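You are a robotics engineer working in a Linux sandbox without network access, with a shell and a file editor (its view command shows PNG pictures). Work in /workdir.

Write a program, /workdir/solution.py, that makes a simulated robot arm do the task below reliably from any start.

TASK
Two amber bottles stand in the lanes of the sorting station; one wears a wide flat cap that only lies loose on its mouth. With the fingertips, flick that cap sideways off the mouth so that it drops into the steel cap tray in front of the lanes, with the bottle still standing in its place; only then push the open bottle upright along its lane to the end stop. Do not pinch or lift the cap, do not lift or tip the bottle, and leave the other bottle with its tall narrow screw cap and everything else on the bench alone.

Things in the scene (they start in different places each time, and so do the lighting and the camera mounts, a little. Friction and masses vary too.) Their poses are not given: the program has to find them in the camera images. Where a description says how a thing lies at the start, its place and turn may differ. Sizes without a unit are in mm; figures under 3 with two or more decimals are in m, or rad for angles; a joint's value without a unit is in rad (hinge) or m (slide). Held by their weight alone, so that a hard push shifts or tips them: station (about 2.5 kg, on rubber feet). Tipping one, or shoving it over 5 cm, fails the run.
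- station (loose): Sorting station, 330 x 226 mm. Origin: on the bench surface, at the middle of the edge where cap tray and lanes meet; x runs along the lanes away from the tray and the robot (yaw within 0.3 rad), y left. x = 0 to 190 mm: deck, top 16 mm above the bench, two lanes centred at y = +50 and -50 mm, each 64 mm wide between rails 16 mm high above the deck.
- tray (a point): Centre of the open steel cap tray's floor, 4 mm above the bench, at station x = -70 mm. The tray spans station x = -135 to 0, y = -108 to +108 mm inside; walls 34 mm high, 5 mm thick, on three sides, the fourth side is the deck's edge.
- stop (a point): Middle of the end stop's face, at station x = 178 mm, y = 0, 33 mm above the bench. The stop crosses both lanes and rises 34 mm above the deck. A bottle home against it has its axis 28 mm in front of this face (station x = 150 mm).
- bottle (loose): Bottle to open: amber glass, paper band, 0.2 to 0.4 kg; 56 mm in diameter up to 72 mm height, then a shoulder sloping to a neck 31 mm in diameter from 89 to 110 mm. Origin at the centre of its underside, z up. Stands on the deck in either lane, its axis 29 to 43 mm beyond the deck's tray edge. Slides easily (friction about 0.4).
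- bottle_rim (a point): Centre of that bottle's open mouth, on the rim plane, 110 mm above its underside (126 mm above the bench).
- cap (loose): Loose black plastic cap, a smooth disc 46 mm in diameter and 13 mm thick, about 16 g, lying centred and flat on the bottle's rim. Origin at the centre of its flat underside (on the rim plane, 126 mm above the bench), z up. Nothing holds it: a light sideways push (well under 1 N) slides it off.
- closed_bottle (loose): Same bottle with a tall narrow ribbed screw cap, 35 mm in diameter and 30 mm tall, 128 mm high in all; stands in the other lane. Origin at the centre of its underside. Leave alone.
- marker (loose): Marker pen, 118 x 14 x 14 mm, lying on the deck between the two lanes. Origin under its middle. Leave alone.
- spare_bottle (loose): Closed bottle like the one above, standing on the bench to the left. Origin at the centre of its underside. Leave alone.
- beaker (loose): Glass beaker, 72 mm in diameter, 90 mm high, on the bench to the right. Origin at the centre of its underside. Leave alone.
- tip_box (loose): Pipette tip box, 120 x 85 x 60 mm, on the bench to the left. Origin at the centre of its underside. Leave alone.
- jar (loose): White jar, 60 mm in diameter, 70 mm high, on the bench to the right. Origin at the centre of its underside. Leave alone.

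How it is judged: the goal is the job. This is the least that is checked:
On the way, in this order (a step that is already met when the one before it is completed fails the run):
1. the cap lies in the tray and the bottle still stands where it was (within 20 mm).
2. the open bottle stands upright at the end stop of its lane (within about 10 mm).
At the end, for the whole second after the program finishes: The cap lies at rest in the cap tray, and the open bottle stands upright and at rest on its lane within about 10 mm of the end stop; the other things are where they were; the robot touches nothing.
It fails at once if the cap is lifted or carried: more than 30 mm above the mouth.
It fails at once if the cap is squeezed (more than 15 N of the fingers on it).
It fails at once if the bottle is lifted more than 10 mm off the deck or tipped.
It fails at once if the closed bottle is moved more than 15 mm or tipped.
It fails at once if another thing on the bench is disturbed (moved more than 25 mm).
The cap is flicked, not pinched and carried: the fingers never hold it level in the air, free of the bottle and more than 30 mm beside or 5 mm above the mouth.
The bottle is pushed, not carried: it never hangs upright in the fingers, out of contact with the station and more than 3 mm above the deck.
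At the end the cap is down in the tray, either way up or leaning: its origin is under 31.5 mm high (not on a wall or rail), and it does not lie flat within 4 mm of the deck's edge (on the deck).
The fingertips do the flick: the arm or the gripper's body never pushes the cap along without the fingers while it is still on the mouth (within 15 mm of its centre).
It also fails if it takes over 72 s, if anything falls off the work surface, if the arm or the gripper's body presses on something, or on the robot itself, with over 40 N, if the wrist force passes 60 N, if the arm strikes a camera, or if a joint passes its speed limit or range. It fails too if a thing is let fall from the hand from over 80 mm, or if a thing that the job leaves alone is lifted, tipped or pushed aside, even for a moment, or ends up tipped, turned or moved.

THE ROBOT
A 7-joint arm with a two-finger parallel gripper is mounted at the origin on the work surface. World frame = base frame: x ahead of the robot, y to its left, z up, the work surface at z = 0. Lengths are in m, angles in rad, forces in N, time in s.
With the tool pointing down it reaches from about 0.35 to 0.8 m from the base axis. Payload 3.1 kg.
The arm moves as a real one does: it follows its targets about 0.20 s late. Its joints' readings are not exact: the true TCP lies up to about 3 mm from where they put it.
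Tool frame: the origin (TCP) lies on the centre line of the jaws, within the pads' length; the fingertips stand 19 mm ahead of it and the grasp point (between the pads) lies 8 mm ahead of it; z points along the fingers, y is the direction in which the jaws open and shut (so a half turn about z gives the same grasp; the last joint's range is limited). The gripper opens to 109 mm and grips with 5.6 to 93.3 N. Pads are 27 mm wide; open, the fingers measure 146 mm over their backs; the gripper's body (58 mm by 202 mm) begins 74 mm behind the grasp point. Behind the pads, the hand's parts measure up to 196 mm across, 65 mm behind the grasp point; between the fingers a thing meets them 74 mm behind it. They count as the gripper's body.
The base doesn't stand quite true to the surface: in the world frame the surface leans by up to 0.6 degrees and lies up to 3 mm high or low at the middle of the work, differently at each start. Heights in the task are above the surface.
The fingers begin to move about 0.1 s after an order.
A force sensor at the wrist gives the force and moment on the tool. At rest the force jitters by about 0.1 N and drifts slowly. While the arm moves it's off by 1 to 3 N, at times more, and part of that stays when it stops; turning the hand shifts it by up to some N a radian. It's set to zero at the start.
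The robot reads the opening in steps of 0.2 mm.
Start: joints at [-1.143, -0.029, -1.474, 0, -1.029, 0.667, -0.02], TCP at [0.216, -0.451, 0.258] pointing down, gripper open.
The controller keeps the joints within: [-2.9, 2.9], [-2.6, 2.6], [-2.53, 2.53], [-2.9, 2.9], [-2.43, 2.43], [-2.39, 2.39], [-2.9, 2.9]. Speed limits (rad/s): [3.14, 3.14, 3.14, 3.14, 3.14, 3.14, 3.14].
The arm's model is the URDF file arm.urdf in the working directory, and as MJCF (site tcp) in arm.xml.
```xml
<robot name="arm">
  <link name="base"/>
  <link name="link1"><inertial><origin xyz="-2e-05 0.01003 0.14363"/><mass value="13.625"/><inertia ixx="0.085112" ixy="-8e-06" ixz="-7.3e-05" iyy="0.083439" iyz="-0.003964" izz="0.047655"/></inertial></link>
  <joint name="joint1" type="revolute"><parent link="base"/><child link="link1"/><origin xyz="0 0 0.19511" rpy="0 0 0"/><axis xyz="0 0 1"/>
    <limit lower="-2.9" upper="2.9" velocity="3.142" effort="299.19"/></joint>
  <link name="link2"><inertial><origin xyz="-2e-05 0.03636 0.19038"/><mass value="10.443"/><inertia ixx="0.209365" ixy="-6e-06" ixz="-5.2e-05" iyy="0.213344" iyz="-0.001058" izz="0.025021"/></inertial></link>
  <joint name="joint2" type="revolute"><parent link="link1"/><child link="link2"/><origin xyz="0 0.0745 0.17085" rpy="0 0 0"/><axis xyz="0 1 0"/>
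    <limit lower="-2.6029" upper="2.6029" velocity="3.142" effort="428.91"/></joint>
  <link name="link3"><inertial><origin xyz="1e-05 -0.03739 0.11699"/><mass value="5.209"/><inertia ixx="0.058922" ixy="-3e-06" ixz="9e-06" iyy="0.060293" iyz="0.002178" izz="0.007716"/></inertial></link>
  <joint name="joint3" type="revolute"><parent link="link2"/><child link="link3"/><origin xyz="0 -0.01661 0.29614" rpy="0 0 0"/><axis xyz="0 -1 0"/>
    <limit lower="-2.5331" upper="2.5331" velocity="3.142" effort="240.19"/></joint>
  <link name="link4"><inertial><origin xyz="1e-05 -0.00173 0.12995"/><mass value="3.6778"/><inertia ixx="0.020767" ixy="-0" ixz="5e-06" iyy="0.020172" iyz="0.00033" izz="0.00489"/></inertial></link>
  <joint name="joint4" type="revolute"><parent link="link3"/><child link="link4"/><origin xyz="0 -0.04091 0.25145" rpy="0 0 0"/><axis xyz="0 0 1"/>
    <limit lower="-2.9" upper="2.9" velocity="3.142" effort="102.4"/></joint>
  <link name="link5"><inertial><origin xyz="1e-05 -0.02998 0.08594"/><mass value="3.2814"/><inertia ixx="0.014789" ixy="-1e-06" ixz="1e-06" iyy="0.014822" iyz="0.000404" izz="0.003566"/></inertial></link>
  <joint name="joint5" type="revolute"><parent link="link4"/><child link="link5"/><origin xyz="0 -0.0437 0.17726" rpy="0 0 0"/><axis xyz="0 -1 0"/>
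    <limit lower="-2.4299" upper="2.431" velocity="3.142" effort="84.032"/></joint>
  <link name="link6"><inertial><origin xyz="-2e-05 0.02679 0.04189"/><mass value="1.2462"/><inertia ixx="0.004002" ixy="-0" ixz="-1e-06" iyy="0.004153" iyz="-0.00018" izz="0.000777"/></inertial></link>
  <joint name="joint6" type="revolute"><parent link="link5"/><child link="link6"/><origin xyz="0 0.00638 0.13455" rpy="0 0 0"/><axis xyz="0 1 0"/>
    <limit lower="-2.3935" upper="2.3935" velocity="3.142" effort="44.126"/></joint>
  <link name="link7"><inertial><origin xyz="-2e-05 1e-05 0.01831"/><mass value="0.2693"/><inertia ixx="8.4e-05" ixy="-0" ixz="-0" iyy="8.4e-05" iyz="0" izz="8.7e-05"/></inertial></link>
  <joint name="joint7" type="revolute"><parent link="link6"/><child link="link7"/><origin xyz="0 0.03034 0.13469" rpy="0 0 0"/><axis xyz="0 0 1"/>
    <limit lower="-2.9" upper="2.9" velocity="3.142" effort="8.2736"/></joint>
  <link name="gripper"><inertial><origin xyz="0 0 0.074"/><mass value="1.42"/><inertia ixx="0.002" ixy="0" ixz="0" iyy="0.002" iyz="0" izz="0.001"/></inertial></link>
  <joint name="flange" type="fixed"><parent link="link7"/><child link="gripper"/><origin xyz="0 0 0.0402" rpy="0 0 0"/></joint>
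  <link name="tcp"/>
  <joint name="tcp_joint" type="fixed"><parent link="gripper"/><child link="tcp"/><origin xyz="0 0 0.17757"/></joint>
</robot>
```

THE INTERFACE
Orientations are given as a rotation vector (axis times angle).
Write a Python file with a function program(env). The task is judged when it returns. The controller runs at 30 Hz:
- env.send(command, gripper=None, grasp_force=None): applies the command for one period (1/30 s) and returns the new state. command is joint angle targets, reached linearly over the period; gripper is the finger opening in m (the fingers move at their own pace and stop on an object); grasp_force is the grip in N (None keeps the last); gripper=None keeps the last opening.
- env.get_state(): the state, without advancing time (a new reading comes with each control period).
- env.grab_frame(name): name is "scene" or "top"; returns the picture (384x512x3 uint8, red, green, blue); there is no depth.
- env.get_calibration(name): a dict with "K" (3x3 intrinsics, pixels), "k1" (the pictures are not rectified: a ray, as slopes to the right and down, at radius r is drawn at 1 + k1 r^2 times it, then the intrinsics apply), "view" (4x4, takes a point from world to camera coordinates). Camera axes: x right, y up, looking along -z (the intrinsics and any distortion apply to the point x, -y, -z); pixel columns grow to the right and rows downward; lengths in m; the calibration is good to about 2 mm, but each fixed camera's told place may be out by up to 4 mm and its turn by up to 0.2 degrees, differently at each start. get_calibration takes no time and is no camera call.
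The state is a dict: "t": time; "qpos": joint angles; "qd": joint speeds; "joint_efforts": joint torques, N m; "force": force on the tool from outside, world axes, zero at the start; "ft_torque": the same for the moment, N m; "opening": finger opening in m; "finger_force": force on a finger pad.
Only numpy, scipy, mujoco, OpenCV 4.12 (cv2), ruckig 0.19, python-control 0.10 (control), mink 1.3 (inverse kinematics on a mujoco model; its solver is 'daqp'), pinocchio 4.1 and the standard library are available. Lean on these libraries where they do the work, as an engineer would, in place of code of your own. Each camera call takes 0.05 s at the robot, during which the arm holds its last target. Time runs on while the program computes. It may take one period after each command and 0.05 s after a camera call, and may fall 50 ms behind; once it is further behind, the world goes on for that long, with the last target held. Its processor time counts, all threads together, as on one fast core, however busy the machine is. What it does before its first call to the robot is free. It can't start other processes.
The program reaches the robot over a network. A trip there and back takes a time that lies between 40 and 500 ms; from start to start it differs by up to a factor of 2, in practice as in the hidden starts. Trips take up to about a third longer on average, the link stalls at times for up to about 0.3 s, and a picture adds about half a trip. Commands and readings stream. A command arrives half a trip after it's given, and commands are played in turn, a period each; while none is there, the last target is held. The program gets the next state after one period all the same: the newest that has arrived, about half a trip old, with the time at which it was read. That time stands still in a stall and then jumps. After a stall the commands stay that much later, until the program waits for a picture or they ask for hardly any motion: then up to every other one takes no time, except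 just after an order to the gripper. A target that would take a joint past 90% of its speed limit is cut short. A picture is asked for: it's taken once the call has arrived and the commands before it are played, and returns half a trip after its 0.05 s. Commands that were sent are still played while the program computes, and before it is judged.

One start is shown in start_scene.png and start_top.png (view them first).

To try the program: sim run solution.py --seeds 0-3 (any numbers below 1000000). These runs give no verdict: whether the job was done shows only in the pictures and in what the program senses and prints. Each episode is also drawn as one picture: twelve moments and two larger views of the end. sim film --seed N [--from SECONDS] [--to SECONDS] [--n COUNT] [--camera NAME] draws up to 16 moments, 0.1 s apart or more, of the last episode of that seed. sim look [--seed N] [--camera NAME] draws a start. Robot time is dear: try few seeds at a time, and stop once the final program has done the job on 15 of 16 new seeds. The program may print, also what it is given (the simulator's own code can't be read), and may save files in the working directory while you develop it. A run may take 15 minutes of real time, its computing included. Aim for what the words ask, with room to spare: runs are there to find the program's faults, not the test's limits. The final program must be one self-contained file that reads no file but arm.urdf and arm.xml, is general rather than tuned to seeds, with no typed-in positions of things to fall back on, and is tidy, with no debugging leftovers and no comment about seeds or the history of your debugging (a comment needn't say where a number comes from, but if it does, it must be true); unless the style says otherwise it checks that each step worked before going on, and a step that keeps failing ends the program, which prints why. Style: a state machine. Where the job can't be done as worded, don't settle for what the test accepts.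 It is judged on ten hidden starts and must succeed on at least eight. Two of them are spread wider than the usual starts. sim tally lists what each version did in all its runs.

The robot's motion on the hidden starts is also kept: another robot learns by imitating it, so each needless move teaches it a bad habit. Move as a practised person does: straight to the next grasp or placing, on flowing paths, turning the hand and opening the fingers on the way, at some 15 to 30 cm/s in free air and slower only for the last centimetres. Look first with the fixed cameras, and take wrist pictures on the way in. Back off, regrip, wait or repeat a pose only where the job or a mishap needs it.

View /workdir/start_scene.png

View /workdir/start_top.png

```bash
cd /workdir; ls -la; cat arm.xml; sim --help; sim run --help; sim look --help; sim film --help; nproc
```

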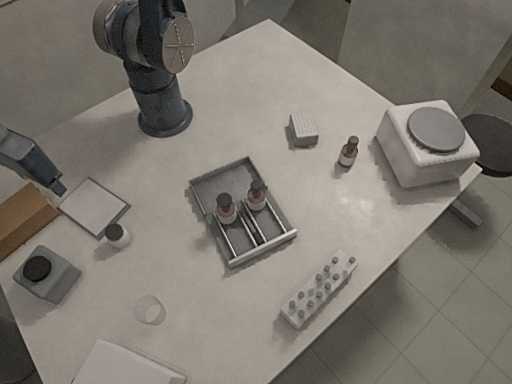

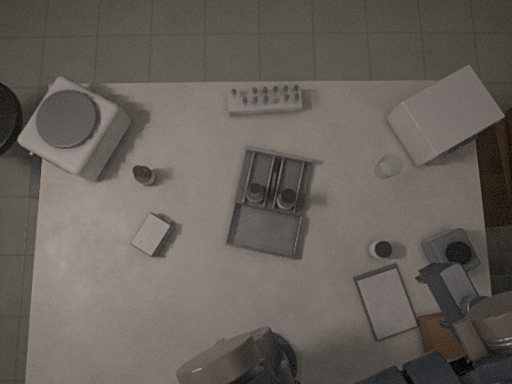

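```text
total 548
drwxr-xr-x  3 agent agent   4096 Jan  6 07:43 .
drwxr-xr-x 23 root  root    4096 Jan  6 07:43 ..
-rw-r--r--  1 agent agent   3497 Jan  1  1970 arm.urdf
-rw-r--r--  1 agent agent   2431 Jan  1  1970 arm.xml
drwxr-xr-x  2 agent agent   4096 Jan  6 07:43 pics
-rw-r--r--  1 agent agent 273193 Jan  1  1970 start_scene.png
-rw-r--r--  1 agent agent 266131 Jan  1  1970 start_top.png
<mujoco model="arm">
  <compiler angle="radian" eulerseq="XYZ"/>
  <worldbody>
    <body name="link1" pos="0 0 0.19511" euler="0 0 0">
      <joint name="joint1" axis="0 0 1" range="-2.9 2.9" armature="8.43"/>
      <inertial pos="-2e-05 0.01003 0.14363" mass="13.625" fullinertia="0.085112 0.083439 0.047655 -8e-06 -7.3e-05 -0.003964"/>
      <body name="link2" pos="0 0.0745 0.17085" euler="0 0 0">
        <joint name="joint2" axis="0 1 0" range="-2.6029 2.6029" armature="14.2"/>
        <inertial pos="-2e-05 0.03636 0.19038" mass="10.443" fullinertia="0.209365 0.213344 0.025021 -6e-06 -5.2e-05 -0.001058"/>
        <body name="link3" pos="0 -0.01661 0.29614" euler="0 0 0">
          <joint name="joint3" axis="0 -1 0" range="-2.5331 2.5331" armature="4.96"/>
          <inertial pos="1e-05 -0.03739 0.11699" mass="5.209" fullinertia="0.058922 0.060293 0.007716 -3e-06 9e-06 0.002178"/>
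          <body name="link4" pos="0 -0.04091 0.25145" euler="0 0 0">
            <joint name="joint4" axis="0 0 1" range="-2.9 2.9" armature="1.03"/>
            <inertial pos="1e-05 -0.00173 0.12995" mass="3.6778" fullinertia="0.020767 0.020172 0.00489 -0 5e-06 0.00033"/>
            <body name="link5" pos="0 -0.0437 0.17726" euler="0 0 0">
              <joint name="joint5" axis="0 -1 0" range="-2.4299 2.431" armature="0.686"/>
              <inertial pos="1e-05 -0.02998 0.08594" mass="3.2814" fullinertia="0.014789 0.014822 0.003566 -1e-06 1e-06 0.000404"/>
              <body name="link6" pos="0 0.00638 0.13455" euler="0 0 0">
                <joint name="joint6" axis="0 1 0" range="-2.3935 2.3935" armature="0.344"/>
                <inertial pos="-2e-05 0.02679 0.04189" mass="1.2462" fullinertia="0.004002 0.004153 0.000777 -0 -1e-06 -0.00018"/>
                <body name="link7" pos="0 0.03034 0.13469" euler="0 0 0">
                  <joint name="joint7" axis="0 0 1" range="-2.9 2.9" armature="0.0209"/>
                  <inertial pos="-2e-05 1e-05 0.01831" mass="0.2693" fullinertia="8.4e-05 8.4e-05 8.7e-05 -0 -0 0"/>
                  <body name="gripper" pos="0 0 0.0402" euler="0 0 0">
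                    <inertial pos="0 0 0.074" mass="1.42" diaginertia="0.002 0.002 0.001"/>
                    <site name="tcp" pos="0 0 0.17757"/>
                  </body>
                </body>
              </body>
            </body>
          </body>
        </body>
      </body>
    </body>
  </worldbody>
</mujoco>usage: sim [-h] {run,look,film,tally} ...

positional arguments:
  {run,look,film,tally}

options:
  -h, --help            show this help message and exit
usage: sim run [-h] [--seeds SEEDS] [--film] program

positional arguments:
  program

options:
  -h, --help     show this help message and exit
  --seeds SEEDS
  --film
usage: sim look [-h] [--seed SEED] [--camera CAMERA]

options:
  -h, --help       show this help message and exit
  --seed SEED
  --camera CAMERA
usage: sim film [-h] [--seed SEED] [--from START] [--to STOP] [--n N]
                [--camera CAMERA]

options:
  -h, --help       show this help message and exit
  --seed SEED
  --from START
  --to STOP
  --n N
  --camera CAMERA
4
```

```bash
cd /workdir; mkdir -p data; cat > cap.py <<'E'
import numpy as np, pickle, time, os
def program(env):
    d={}
    s=env.get_state(); print(s)
    for n in ("scene","top"):
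        d[n+"_cal"]=env.get_calibration(n)
        d[n]=[]
        for i in range(3):
            d[n].append(env.grab_frame(n)); print(env.get_state()['t'])
    print(d['scene_cal'],d['top_cal'])
    k=int(abs(d['top_cal']['view'][0][3])*1e7)
    pickle.dump(d,open(f"/workdir/data/c_{k}.pkl","wb")); print("saved",k)
E
time sim run cap.py --seeds 0-3; ls data pics
```

```text
seed 0: ran (5.29 s)
  peaks (forces smoothed over 0.04 s; joint_speed as a share of its limit): {'wrist_N': 0.65, 'joint_speed': 0.0}
  printed:
    {'t': 0.0, 'qpos': array([-1.14297652e+00, -2.20650356e-02, -1.48633281e+00,  1.38700968e-03,
           -1.03170416e+00,  6.67176655e-01, -1.99952929e-02]), 'qd': array([-4.62998870e-05, -5.73714217e-03,  5.87708418e-03, -1.91101383e-04,
            3.39990392e-03, -1.16176911e-03, -2.59734893e-05]), 'joint_efforts': array([-1.98316519e-01, -4.82689189e+01,  4.94574709e+01, -2.67535755e+00,
            3.71884250e+00, -7.96068940e-02,  4.12155288e-02]), 'force': array([0., 0., 0.]), 'ft_torque': array([-0.00278606, -0.00180213, -0.00419068]), 'finger_force': 0.0, 'opening': 0.109335}
    0.4583
    1.125
    1.7667
    2.4667
    3.1167
    3.8
    {'K': array([[332.82749782,   0.        , 260.36344828],
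           [  0.        , 332.82749782, 189.77600258],
           [  0.        ,   0.        ,   1.        ]]), 'k1': -0.07139006370841305, 'view': array([[ 0.63661781,  0.77116012,  0.00546236, -0.35287843],
           [-0.66979755,  0.54940139,  0.49952913,  0.29622209],
           [ 0.38221591, -0.32166782,  0.86627987, -1.32342151],
           [ 0.        ,  0.        ,  0.        ,  1.        ]])} {'K': array([[404.76437783,   0.        , 251.82323945],
           [  0.        , 404.76437783, 186.97086658],
           [  0.        ,   0.        ,   1.        ]]), 'k1': -0.03229140498678782, 'view': array([[-0.00589047, -0.999975  , -0.00391081,  0.00909828],
           [ 0.98700529, -0.006442  ,  0.16055858, -0.55012614],
           [-0.16057976, -0.00291422,  0.98701857, -1.26303691],
           [ 0.        ,  0.        ,  0.        ,  1.        ]])}
    saved 90982
seed 1: ran (5.99 s)
  peaks (forces smoothed over 0.04 s; joint_speed as a share of its limit): {'wrist_N': 0.69, 'joint_speed': 0.0}
  printed:
    {'t': 0.0, 'qpos': array([-1.14306196e+00, -2.20438920e-02, -1.48633462e+00,  1.30419881e-03,
           -1.03168929e+00,  6.67171646e-01, -2.00008689e-02]), 'qd': array([-0.00014914, -0.00540195,  0.00787551,  0.0005107 ,  0.00359165,
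           -0.00079094,  0.000179  ]), 'joint_efforts': array([ 3.12051184e-01, -4.83536849e+01,  4.94697191e+01, -2.48063447e+00,
            3.73611764e+00, -5.27739199e-02,  4.06944466e-02]), 'force': array([0., 0., 0.]), 'ft_torque': array([ 0.00413541, -0.00946162,  0.00279932]), 'finger_force': 0.0, 'opening': 0.109335}
    0.5
    1.325
    2.1167
    2.8917
    3.6833
    4.4417
    {'K': array([[332.82749782,   0.        , 260.36344828],
           [  0.        , 332.82749782, 189.77600258],
           [  0.        ,   0.        ,   1.        ]]), 'k1': -0.07139006370841305, 'view': array([[ 6.64448129e-01,  7.47334212e-01, -5.09084987e-04,
            -3.74883013e-01],
           [-6.32802288e-01,  5.62980961e-01,  5.31614242e-01,
             2.70668111e-01],
           [ 3.97580116e-01, -3.52907938e-01,  8.46986446e-01,
            -1.30346081e+00],
           [ 0.00000000e+00,  0.00000000e+00,  0.00000000e+00,
             1.00000000e+00]])} {'K': array([[404.76437783,   0.        , 251.82323945],
           [  0.        , 404.76437783, 186.97086658],
           [  0.        ,   0.        ,   1.        ]]), 'k1': -0.03229140498678782, 'view': array([[-2.00035822e-02, -9.99796848e-01, -2.47380033e-03,
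             2.99416171e-02],
           [ 9.86892343e-01, -2.01415742e-02,  1.60118143e-01,
            -5.48585154e-01],
           [-1.60135441e-01,  7.61561836e-04,  9.87094758e-01,
            -1.28524068e+00],
           [ 0.00000000e+00,  0.00000000e+00,  0.00000000e+00,
             1.00000000e+00]])}
    saved 299416
seed 2: ran (6.22 s)
  peaks (forces smoothed over 0.04 s; joint_speed as a share of its limit): {'wrist_N': 0.61, 'joint_speed': 0.0}
  printed:
    {'t': 0.0, 'qpos': array([-1.14294929e+00, -2.20672009e-02, -1.48633552e+00,  1.40547923e-03,
           -1.03160614e+00,  6.67189381e-01, -1.99988407e-02]), 'qd': array([ 0.00108838, -0.00522026,  0.00699983, -0.00134421,  0.00339293,
           -0.00125648,  0.00019834]), 'joint_efforts': array([-3.17950683e-01, -4.82353404e+01,  4.94150925e+01, -2.70928464e+00,
            3.73689883e+00, -7.92920289e-02, -7.17431059e-03]), 'force': array([0., 0., 0.]), 'ft_torque': array([ 0.00104149,  0.00543351, -0.00295929]), 'finger_force': 0.0, 'opening': 0.109335}
    0.5583
    1.3833
    2.2
    3.0083
    3.8333
    4.6417
    {'K': array([[332.82749782,   0.        , 260.36344828],
           [  0.        , 332.82749782, 189.77600258],
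           [  0.        ,   0.        ,   1.        ]]), 'k1': -0.07139006370841305, 'view': array([[ 0.6269795 ,  0.77902098, -0.00479671, -0.345107  ],
           [-0.67452996,  0.54594188,  0.49694748,  0.32001447],
           [ 0.38975124, -0.30834036,  0.86776736, -1.32056067],
           [ 0.        ,  0.        ,  0.        ,  1.        ]])} {'K': array([[404.76437783,   0.        , 251.82323945],
           [  0.        , 404.76437783, 186.97086658],
           [  0.        ,   0.        ,   1.        ]]), 'k1': -0.03229140498678782, 'view': array([[ 0.01472762, -0.99971492,  0.01879286, -0.00279346],
           [ 0.98610177,  0.01763262,  0.1652041 , -0.55232711],
           [-0.16548837,  0.01609861,  0.98608034, -1.28380569],
           [ 0.        ,  0.        ,  0.        ,  1.        ]])}
    saved 27934
seed 3: ran (5.32 s)
  peaks (forces smoothed over 0.04 s; joint_speed as a share of its limit): {'wrist_N': 0.07, 'joint_speed': 0.0}
  printed:
    {'t': 0.0, 'qpos': array([-1.14292559, -0.02178588, -1.47457459,  0.00149461, -1.03189444,
            0.66731937, -0.01999779]), 'qd': array([ 3.55280052e-04,  5.14706615e-04,  2.88834341e-04, -3.91073408e-05,
            9.94805392e-05, -9.00303184e-04,  5.24212762e-05]), 'joint_efforts': array([-4.58117082e-01, -4.90631235e+01,  5.30444688e+01, -2.85244268e+00,
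            3.86052259e+00, -1.03984359e-01,  4.98363656e-02]), 'force': array([0., 0., 0.]), 'ft_torque': array([-0.00275229, -0.00382618, -0.0058509 ]), 'finger_force': 0.0, 'opening': 0.109335}
    0.4417
    1.1
    1.7667
    2.45
    3.1333
    3.8083
    {'K': array([[332.82749782,   0.        , 260.36344828],
           [  0.        , 332.82749782, 189.77600258],
           [  0.        ,   0.        ,   1.        ]]), 'k1': -0.07139006370841305, 'view': array([[ 0.63455744,  0.77285795,  0.00523881, -0.34889626],
           [-0.67271659,  0.54897349,  0.49606501,  0.31827478],
           [ 0.38051182, -0.31830598,  0.86826958, -1.31905787],
           [ 0.        ,  0.        ,  0.        ,  1.        ]])} {'K': array([[404.76437783,   0.        , 251.82323945],
           [  0.        , 404.76437783, 186.97086658],
           [  0.        ,   0.        ,   1.        ]]), 'k1': -0.03229140498678782, 'view': array([[ 0.02322403, -0.99968413, -0.00960694,  0.02145049],
           [ 0.98891478,  0.02156204,  0.14691028, -0.53014238],
           [-0.14665673, -0.01291229,  0.98910317, -1.29112082],
           [ 0.        ,  0.        ,  0.        ,  1.        ]])}
    saved 214504
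4 run
data:
c_214504.pkl
c_27934.pkl
c_299416.pkl
c_90982.pkl

pics:

real	0m7.067s
user	0m0.024s
sys	0m0.012s
```

```bash
cd /workdir; mv data/c_90982.pkl data/s0.pkl; mv data/c_299416.pkl data/s1.pkl; mv data/c_27934.pkl data/s2.pkl; mv data/c_214504.pkl data/s3.pkl
cat > v.py <<'E'
import pickle,cv2,numpy as np
def proj(c,P):
    q=P@c['view'][:3,:3].T+c['view'][:3,3]; x=q[...,0]/-q[...,2]; y=q[...,1]/q[...,2]
    f=1+c['k1']*(x*x+y*y); K=c['K']; return np.stack([K[0,0]*x*f+K[0,2],K[1,1]*y*f+K[1,2]],-1)
rows=[]
for s in range(4):
    d=pickle.load(open(f'data/s{s}.pkl','rb')); r=[]
    for n in ('scene','top'):
        u,v=proj(d[n+'_cal'],np.array([.55,0,.04])).astype(int)
        im=d[n][0][v-80:v+80,u-80:u+80]
        print(np.std(d[n][0].astype(float)-d[n][1])/1.41, np.linalg.inv(d[n+'_cal']['view'])[:3,3])
        r.append(cv2.resize(im,None,fx=5,fy=5,interpolation=cv2.INTER_CUBIC))
    rows.append(np.hstack(r))
cv2.imwrite('a.png',np.vstack(rows[:2])[...,::-1]);cv2.imwrite('b.png',np.vstack(rows[2:])[...,::-1])
E
python3 v.py
```

View /workdir/a.png

View /workdir/b.png

```text
2.535775314618921 [ 0.92889028 -0.31632116  1.0004094 ]
2.8916147361966944 [0.34021284 0.00187337 1.33500393]
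2.485670367105646 [ 0.93859982 -0.33221976  0.95993177]
3.038888019464071 [0.33618084 0.01986496 1.35656685]
2.52936540668414 [ 0.94692453 -0.31304585  0.98525369]
3.009062660081906 [0.33223698 0.0276138  1.35723475]
2.344177104407659 [ 0.93742055 -0.32494117  0.98924064]
3.006981001534619 [0.33441591 0.01620334 1.35514113]
```

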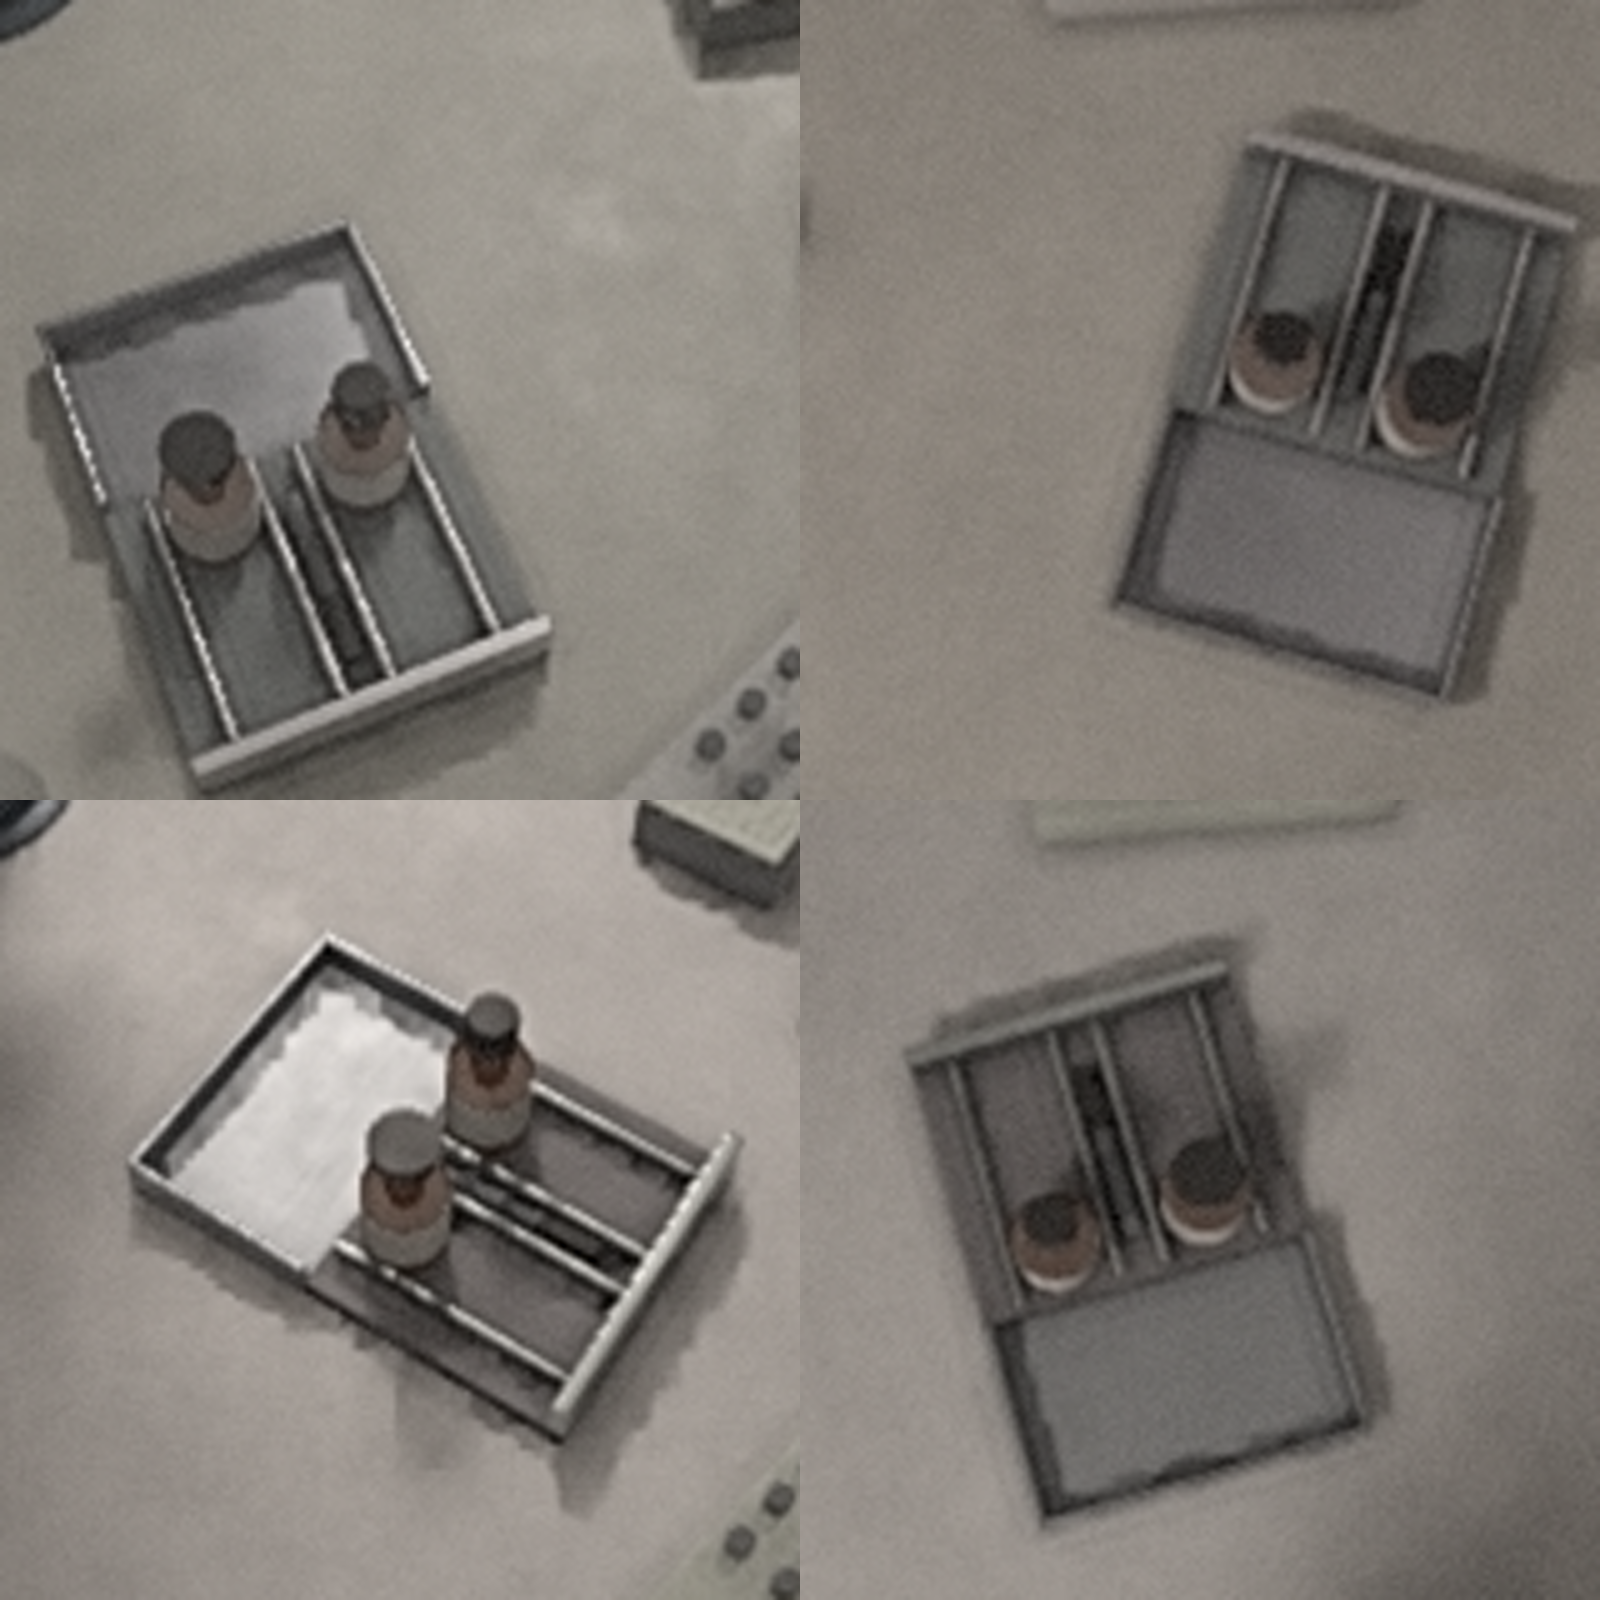

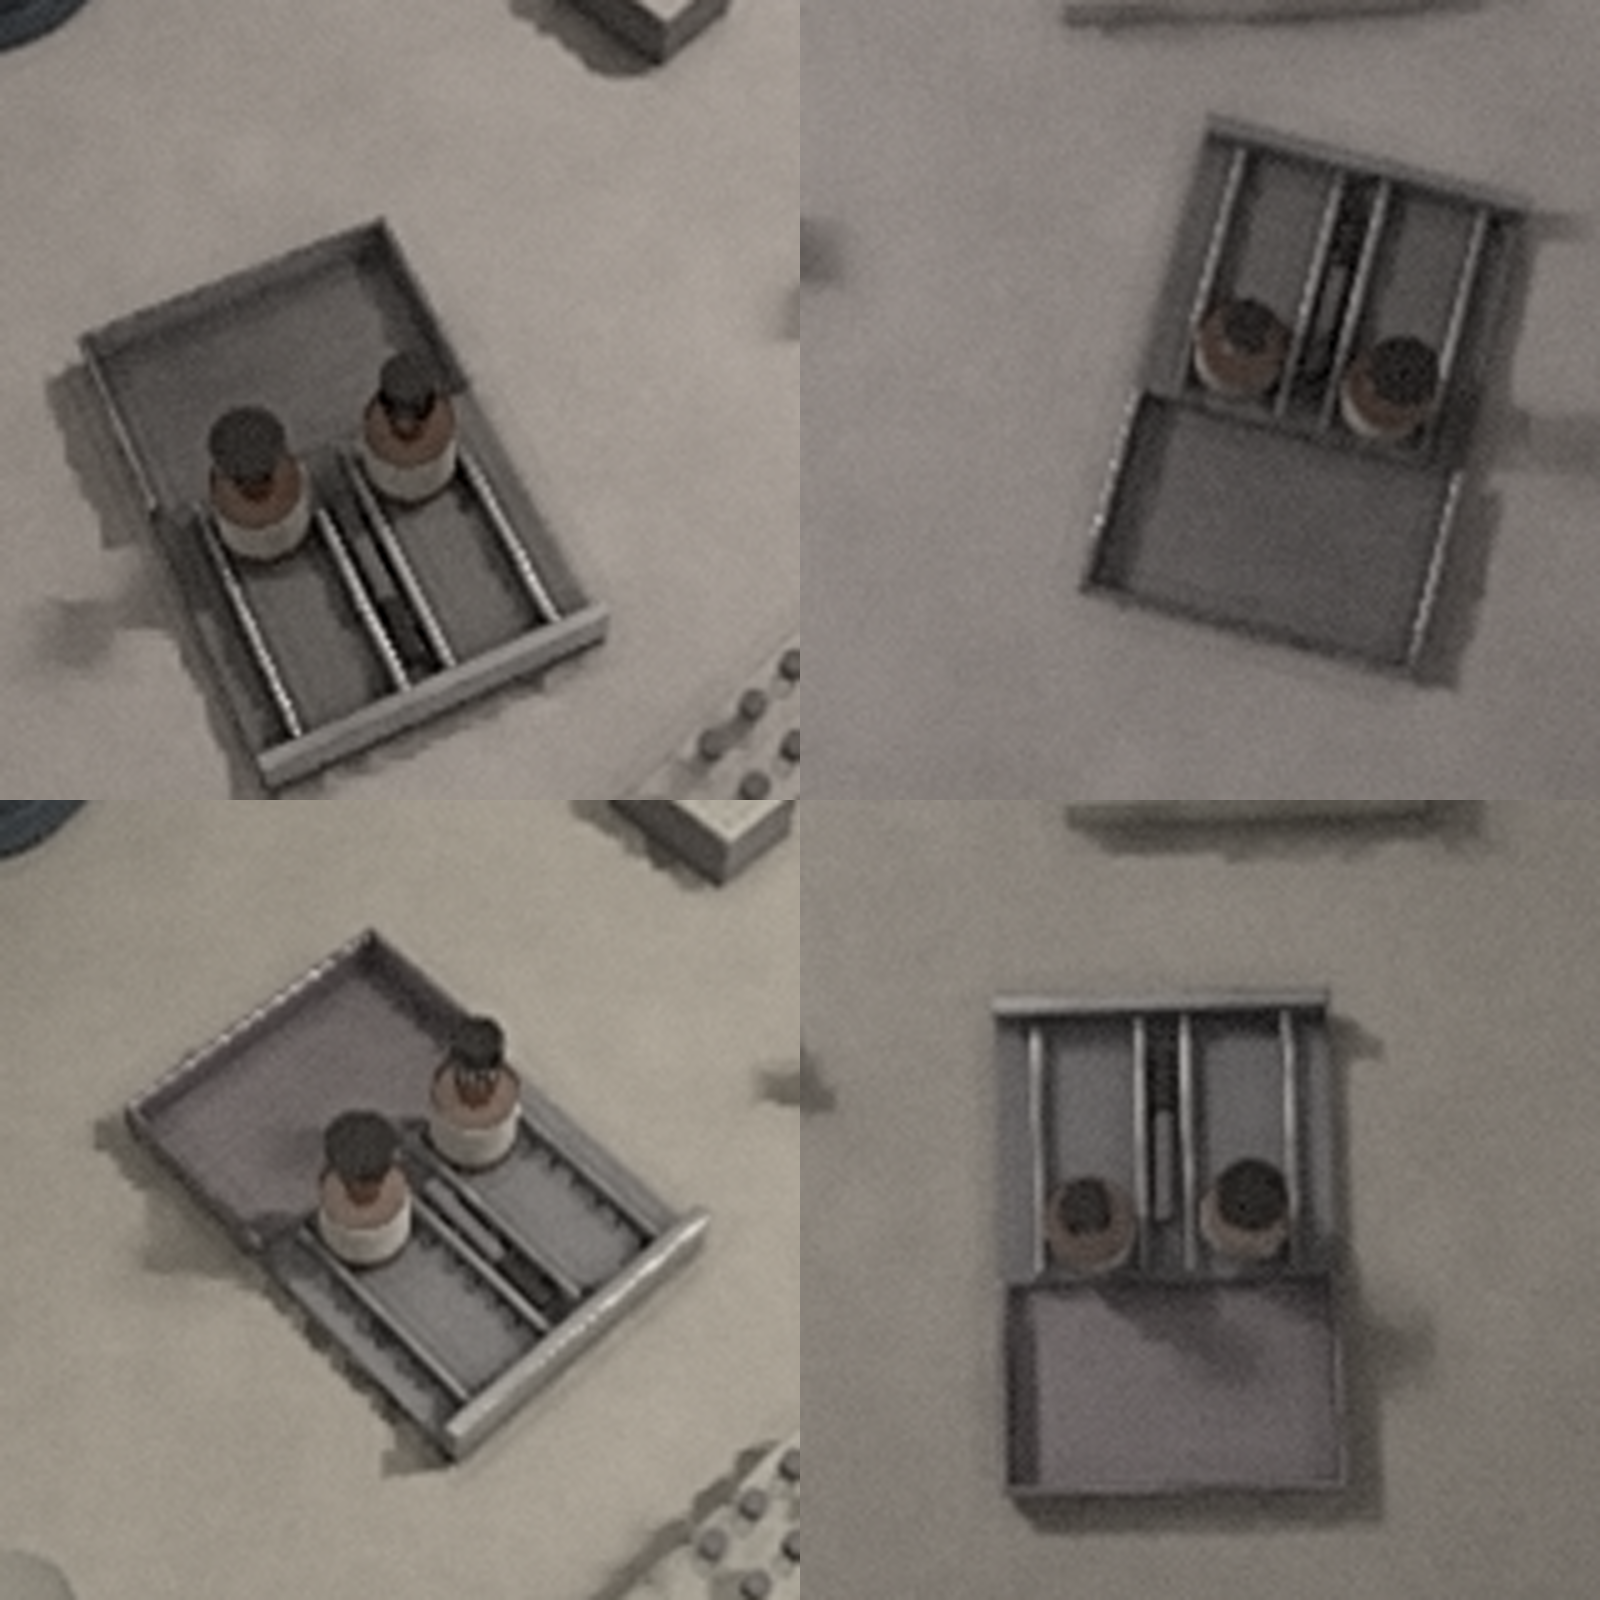

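```bash
cd /workdir; cat > kin.py <<'E'
import numpy as np, mujoco
from scipy.spatial.transform import Rotation as Ro
m=mujoco.MjModel.from_xml_path('/workdir/arm.xml'); d=mujoco.MjData(m)
def fk(q):
    d.qpos[:]=q; mujoco.mj_kinematics(m,d); mujoco.mj_comPos(m,d); return d.site_xpos[0].copy(), d.site_xmat[0].reshape(3,3).copy()
def ik(q,p,R,n=30):
    q=q.copy()
    for i in range(n):
        a,B=fk(q); J=np.zeros((6,7)); mujoco.mj_jacSite(m,d,J[:3],J[3:],0)
        e=np.r_[p-a,Ro.from_matrix(R@B.T).as_rotvec()]
        q+=J.T@np.linalg.solve(J@J.T+1e-5*np.eye(6),e)
        if np.abs(e).max()<1e-6:break
    return q
if __name__=="__main__":
    np.set_printoptions(precision=3,suppress=True)
    q=np.array([-1.143, -0.029, -1.474, 0, -1.029, 0.667, -0.02]);print(fk(q)); print(d.xpos)
E
python3 kin.py; sim look --camera foo; sim look --seed 0; ls pics
```

```text
(array([ 0.217, -0.451,  0.258]), array([[-0.433,  0.901,  0.   ],
       [ 0.901,  0.433, -0.001],
       [-0.001, -0.   , -1.   ]]))
[[ 0.     0.     0.   ]
 [ 0.     0.     0.195]
 [ 0.068  0.031  0.366]
 [ 0.049  0.032  0.662]
 [ 0.115 -0.212  0.694]
 [ 0.149 -0.39   0.716]
 [ 0.189 -0.463  0.61 ]
 [ 0.217 -0.451  0.475]
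 [ 0.217 -0.451  0.435]]
picture: /workdir/pics/look_2.png
look_2.png
refused: cameras: scene, top
```

```bash
cd /workdir; cat > t1.py <<'E'
import numpy as np, pickle
E
sed '/__main__/,$d' kin.py >> t1.py; cat >> t1.py <<'E'
def program(env):
    s=env.get_state(); q=s['qpos'].copy(); log=[]; D={'cal':env.get_calibration('scene'),'im':[]}
    def go(p,R,T,g):
        nonlocal q
        a,B=fk(q); w=Ro.from_matrix(R@B.T).as_rotvec(); n=int(T*30)
        for i in range(1,n+31):
            u=min(i/n,1); u=u**3*(10-15*u+6*u*u)
            q=ik(q,a+(p-a)*u,Ro.from_rotvec(w*u).as_matrix()@B)
            s=env.send(q,gripper=g); log.append((q.copy(),s))
    V=np.linalg.inv(D['cal']['view']); c=V[:3,3]; z=-V[:3,1]; y=V[:3,0]
    go(np.array([.55,-.1,.3]),np.array([[0,1,0],[1,0,0],[0,0,-1.]]),2.5,0.)
    p=c-0.3*V[:3,2]+0.05*z
    R=np.c_[np.cross(y,z),y,z]
    for RR,g in ((R,0.),(R,.04),(R@Ro.from_rotvec([0,0,-np.pi/2]).as_matrix(),0.)):
        go(p,RR,2.5 if g==0 else .2,g); D['im'].append((env.grab_frame('scene'),env.get_state()))
    D['log']=log; pickle.dump(D,open('/workdir/data/t1.pkl','wb'))
E
sim run t1.py --seeds 1; cat > v1.py <<'E'
import pickle,cv2,numpy as np
from kin import *
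import matplotlib
E
cat > v1.py <<'E'
import pickle,cv2,numpy as np
from kin import *
np.set_printoptions(precision=4,suppress=True,linewidth=200)
def proj(c,P):
    q=P@c['view'][:3,:3].T+c['view'][:3,3]; x=q[...,0]/-q[...,2]; y=q[...,1]/q[...,2]
    f=1+c['k1']*(x*x+y*y); K=c['K']; return np.stack([K[0,0]*x*f+K[0,2],K[1,1]*y*f+K[1,2]],-1)
D=pickle.load(open('data/t1.pkl','rb')); o=[]
for im,s in D['im']:
    p,R=fk(s['qpos']); print(s['opening'],s['qpos'])
    b=cv2.resize(im,None,fx=3,fy=3,interpolation=cv2.INTER_CUBIC)
    for z in np.arange(.019,-.1,-.01):
      for y in np.arange(-.04,.041,.01):
        ax=1 if len(o)<2 else 0
        u=proj(D['cal'],p+R[:,2]*z+R[:,ax]*y)*3+1; cv2.circle(b,tuple(int(x) for x in u),1,(255,0,0),-1)
    o.append(b[250:850,400:1150])
cv2.imwrite('a.png',np.vstack([np.hstack(o[:2]),np.hstack([o[2],o[2]*0])])[...,::-1])
for i,(q,s) in enumerate(D['log'][:110:3]): print(i*3/30,round(s['t'],3),fk(q)[0],fk(s['qpos'])[0],s['force'],s['opening'])
E
python3 v1.py
```

View /workdir/a.png

```text
seed 1: ran (15.4 s)
  peaks (forces smoothed over 0.04 s; joint_speed as a share of its limit): {'wrist_N': 1.05, 'joint_speed': 0.37}
seed 1 drawn, picture: /workdir/pics/film_5_1.png
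1 run
0.000394 [-0.055   0.4587 -0.5899 -0.5877 -0.4524  0.804   0.6028]
0.039991 [-0.055   0.4587 -0.5899 -0.5879 -0.4524  0.804   0.6028]
0.000394 [-0.063   0.4413 -0.6284 -0.5859 -0.3797  0.8552 -0.9618]
0.0 0.0 [ 0.2142 -0.4443  0.2477] [ 0.2142 -0.4443  0.2477] [0. 0. 0.] 0.109335
0.1 0.0 [ 0.2147 -0.4438  0.2478] [ 0.2142 -0.4443  0.2477] [0. 0. 0.] 0.109335
0.2 0.0 [ 0.2166 -0.4419  0.2481] [ 0.2142 -0.4443  0.2477] [0. 0. 0.] 0.109335
0.3 0.092 [ 0.2207 -0.4377  0.2487] [ 0.2141 -0.4441  0.2475] [-0.1071  0.4008 -0.5096] 0.109335
0.4 0.2 [ 0.2275 -0.4307  0.2498] [ 0.2142 -0.4442  0.2477] [ 0.0256  0.1709 -0.2108] 0.109335
0.5 0.292 [ 0.2373 -0.4206  0.2513] [ 0.2141 -0.4441  0.2475] [ 0.0054  0.2686 -0.4133] 0.109335
0.6 0.383 [ 0.2502 -0.4074  0.2533] [ 0.214  -0.4439  0.2471] [-0.1566 -0.1251  0.1652] 0.107168
0.7 0.458 [ 0.266  -0.3911  0.2558] [ 0.2136 -0.4429  0.2456] [-0.256   0.3883 -0.6417] 0.095348
0.8 0.575 [ 0.2847 -0.372   0.2587] [ 0.214  -0.442   0.2452] [0.0807 0.4138 0.2393] 0.072693
0.9 0.7 [ 0.3057 -0.3505  0.262 ] [ 0.2169 -0.4396  0.2463] [-0.012   0.2163 -1.2881] 0.047477
1.0 0.742 [ 0.3286 -0.327   0.2656] [ 0.2183 -0.4386  0.247 ] [-0.5013  0.3477 -1.1648] 0.039006
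1.1 0.883 [ 0.3529 -0.3021  0.2693] [ 0.2263 -0.4313  0.2492] [-1.064  -0.349  -0.4303] 0.010440999999999999
1.2 0.992 [ 0.3779 -0.2764  0.2732] [ 0.2364 -0.4213  0.251 ] [-0.4722 -0.711  -0.1927] 0.000985
1.3 1.1 [ 0.403  -0.2507  0.2771] [ 0.2498 -0.4077  0.2532] [-2.0248 -0.2715 -0.6084] 0.000394
1.4 1.192 [ 0.4276 -0.2255  0.281 ] [ 0.264  -0.3935  0.2556] [-1.2153 -0.3598 -1.2606] 0.000394
1.5 1.3 [ 0.4511 -0.2015  0.2846] [ 0.2837 -0.3737  0.2588] [-1.2669 -0.2743  1.4488] 0.000394
1.6 1.392 [ 0.4728 -0.1792  0.288 ] [ 0.3026 -0.3547  0.2619] [ 0.5527  0.795  -0.9055] 0.000394
1.7 1.475 [ 0.4922 -0.1592  0.291 ] [ 0.3216 -0.3364  0.2648] [0.3252 0.9212 0.1386] 0.000394
1.8 1.583 [ 0.5091 -0.142   0.2936] [ 0.3468 -0.3098  0.2679] [-1.1527  1.6834 -2.3934] 0.000394
1.9 1.7 [ 0.523  -0.1277  0.2958] [ 0.3751 -0.2801  0.2734] [-2.0842 -0.7573 -0.7598] 0.000394
2.0 1.783 [ 0.5338 -0.1166  0.2975] [ 0.3959 -0.2589  0.2767] [-1.7031  0.8737  0.6116] 0.000394
2.1 1.875 [ 0.5416 -0.1086  0.2987] [ 0.4183 -0.2355  0.2801] [-0.3235  1.3749  1.988 ] 0.000394
2.2 2.0 [ 0.5465 -0.1035  0.2995] [ 0.4476 -0.2049  0.2844] [-0.3223  0.6486 -1.2131] 0.000394
2.3 2.1 [ 0.5491 -0.1009  0.2999] [ 0.4692 -0.1821  0.2876] [-0.2721  0.7748 -0.7294] 0.000394
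2.4 2.158 [ 0.5499 -0.1001  0.3   ] [ 0.4807 -0.17    0.2892] [ 1.0937  1.5311 -1.1681] 0.000394
2.5 2.242 [ 0.55 -0.1   0.3 ] [ 0.4958 -0.154   0.2913] [ 1.8114  1.5539 -1.2662] 0.000394
2.6 2.4 [ 0.55 -0.1   0.3 ] [ 0.5193 -0.1292  0.2945] [ 0.2466 -0.4146  0.9998] 0.000394
2.7 2.483 [ 0.55 -0.1   0.3 ] [ 0.5287 -0.1192  0.2958] [ 0.5634  0.5812 -0.8136] 0.000394
2.8 2.592 [ 0.55 -0.1   0.3 ] [ 0.5378 -0.1094  0.297 ] [-0.1237  1.4342 -0.3063] 0.000394
2.9 2.7 [ 0.55 -0.1   0.3 ] [ 0.5439 -0.104   0.2982] [-0.3072 -0.2545  0.2012] 0.000394
3.0 2.792 [ 0.55 -0.1   0.3 ] [ 0.547  -0.1019  0.2991] [-0.5944  0.287   0.3175] 0.000394
3.1 2.892 [ 0.55 -0.1   0.3 ] [ 0.5486 -0.1009  0.2996] [-0.8061  0.1871 -0.1692] 0.000394
3.2 2.975 [ 0.55 -0.1   0.3 ] [ 0.5491 -0.1007  0.2999] [-1.1647 -0.017  -0.4451] 0.000394
3.3 3.092 [ 0.55 -0.1   0.3 ] [ 0.5495 -0.1005  0.3001] [-0.882   0.0595 -0.4597] 0.000394
3.4 3.2 [ 0.55 -0.1   0.3 ] [ 0.5497 -0.1003  0.3001] [-0.6356  0.0651 -0.4776] 0.000394
3.5 3.283 [ 0.55 -0.1   0.3 ] [ 0.5498 -0.1002  0.3   ] [-0.7182  0.0864 -0.4325] 0.000394
3.6 3.383 [ 0.5504 -0.1002  0.3005] [ 0.5499 -0.1001  0.3   ] [-0.8147 -0.0891 -0.4328] 0.000394
```

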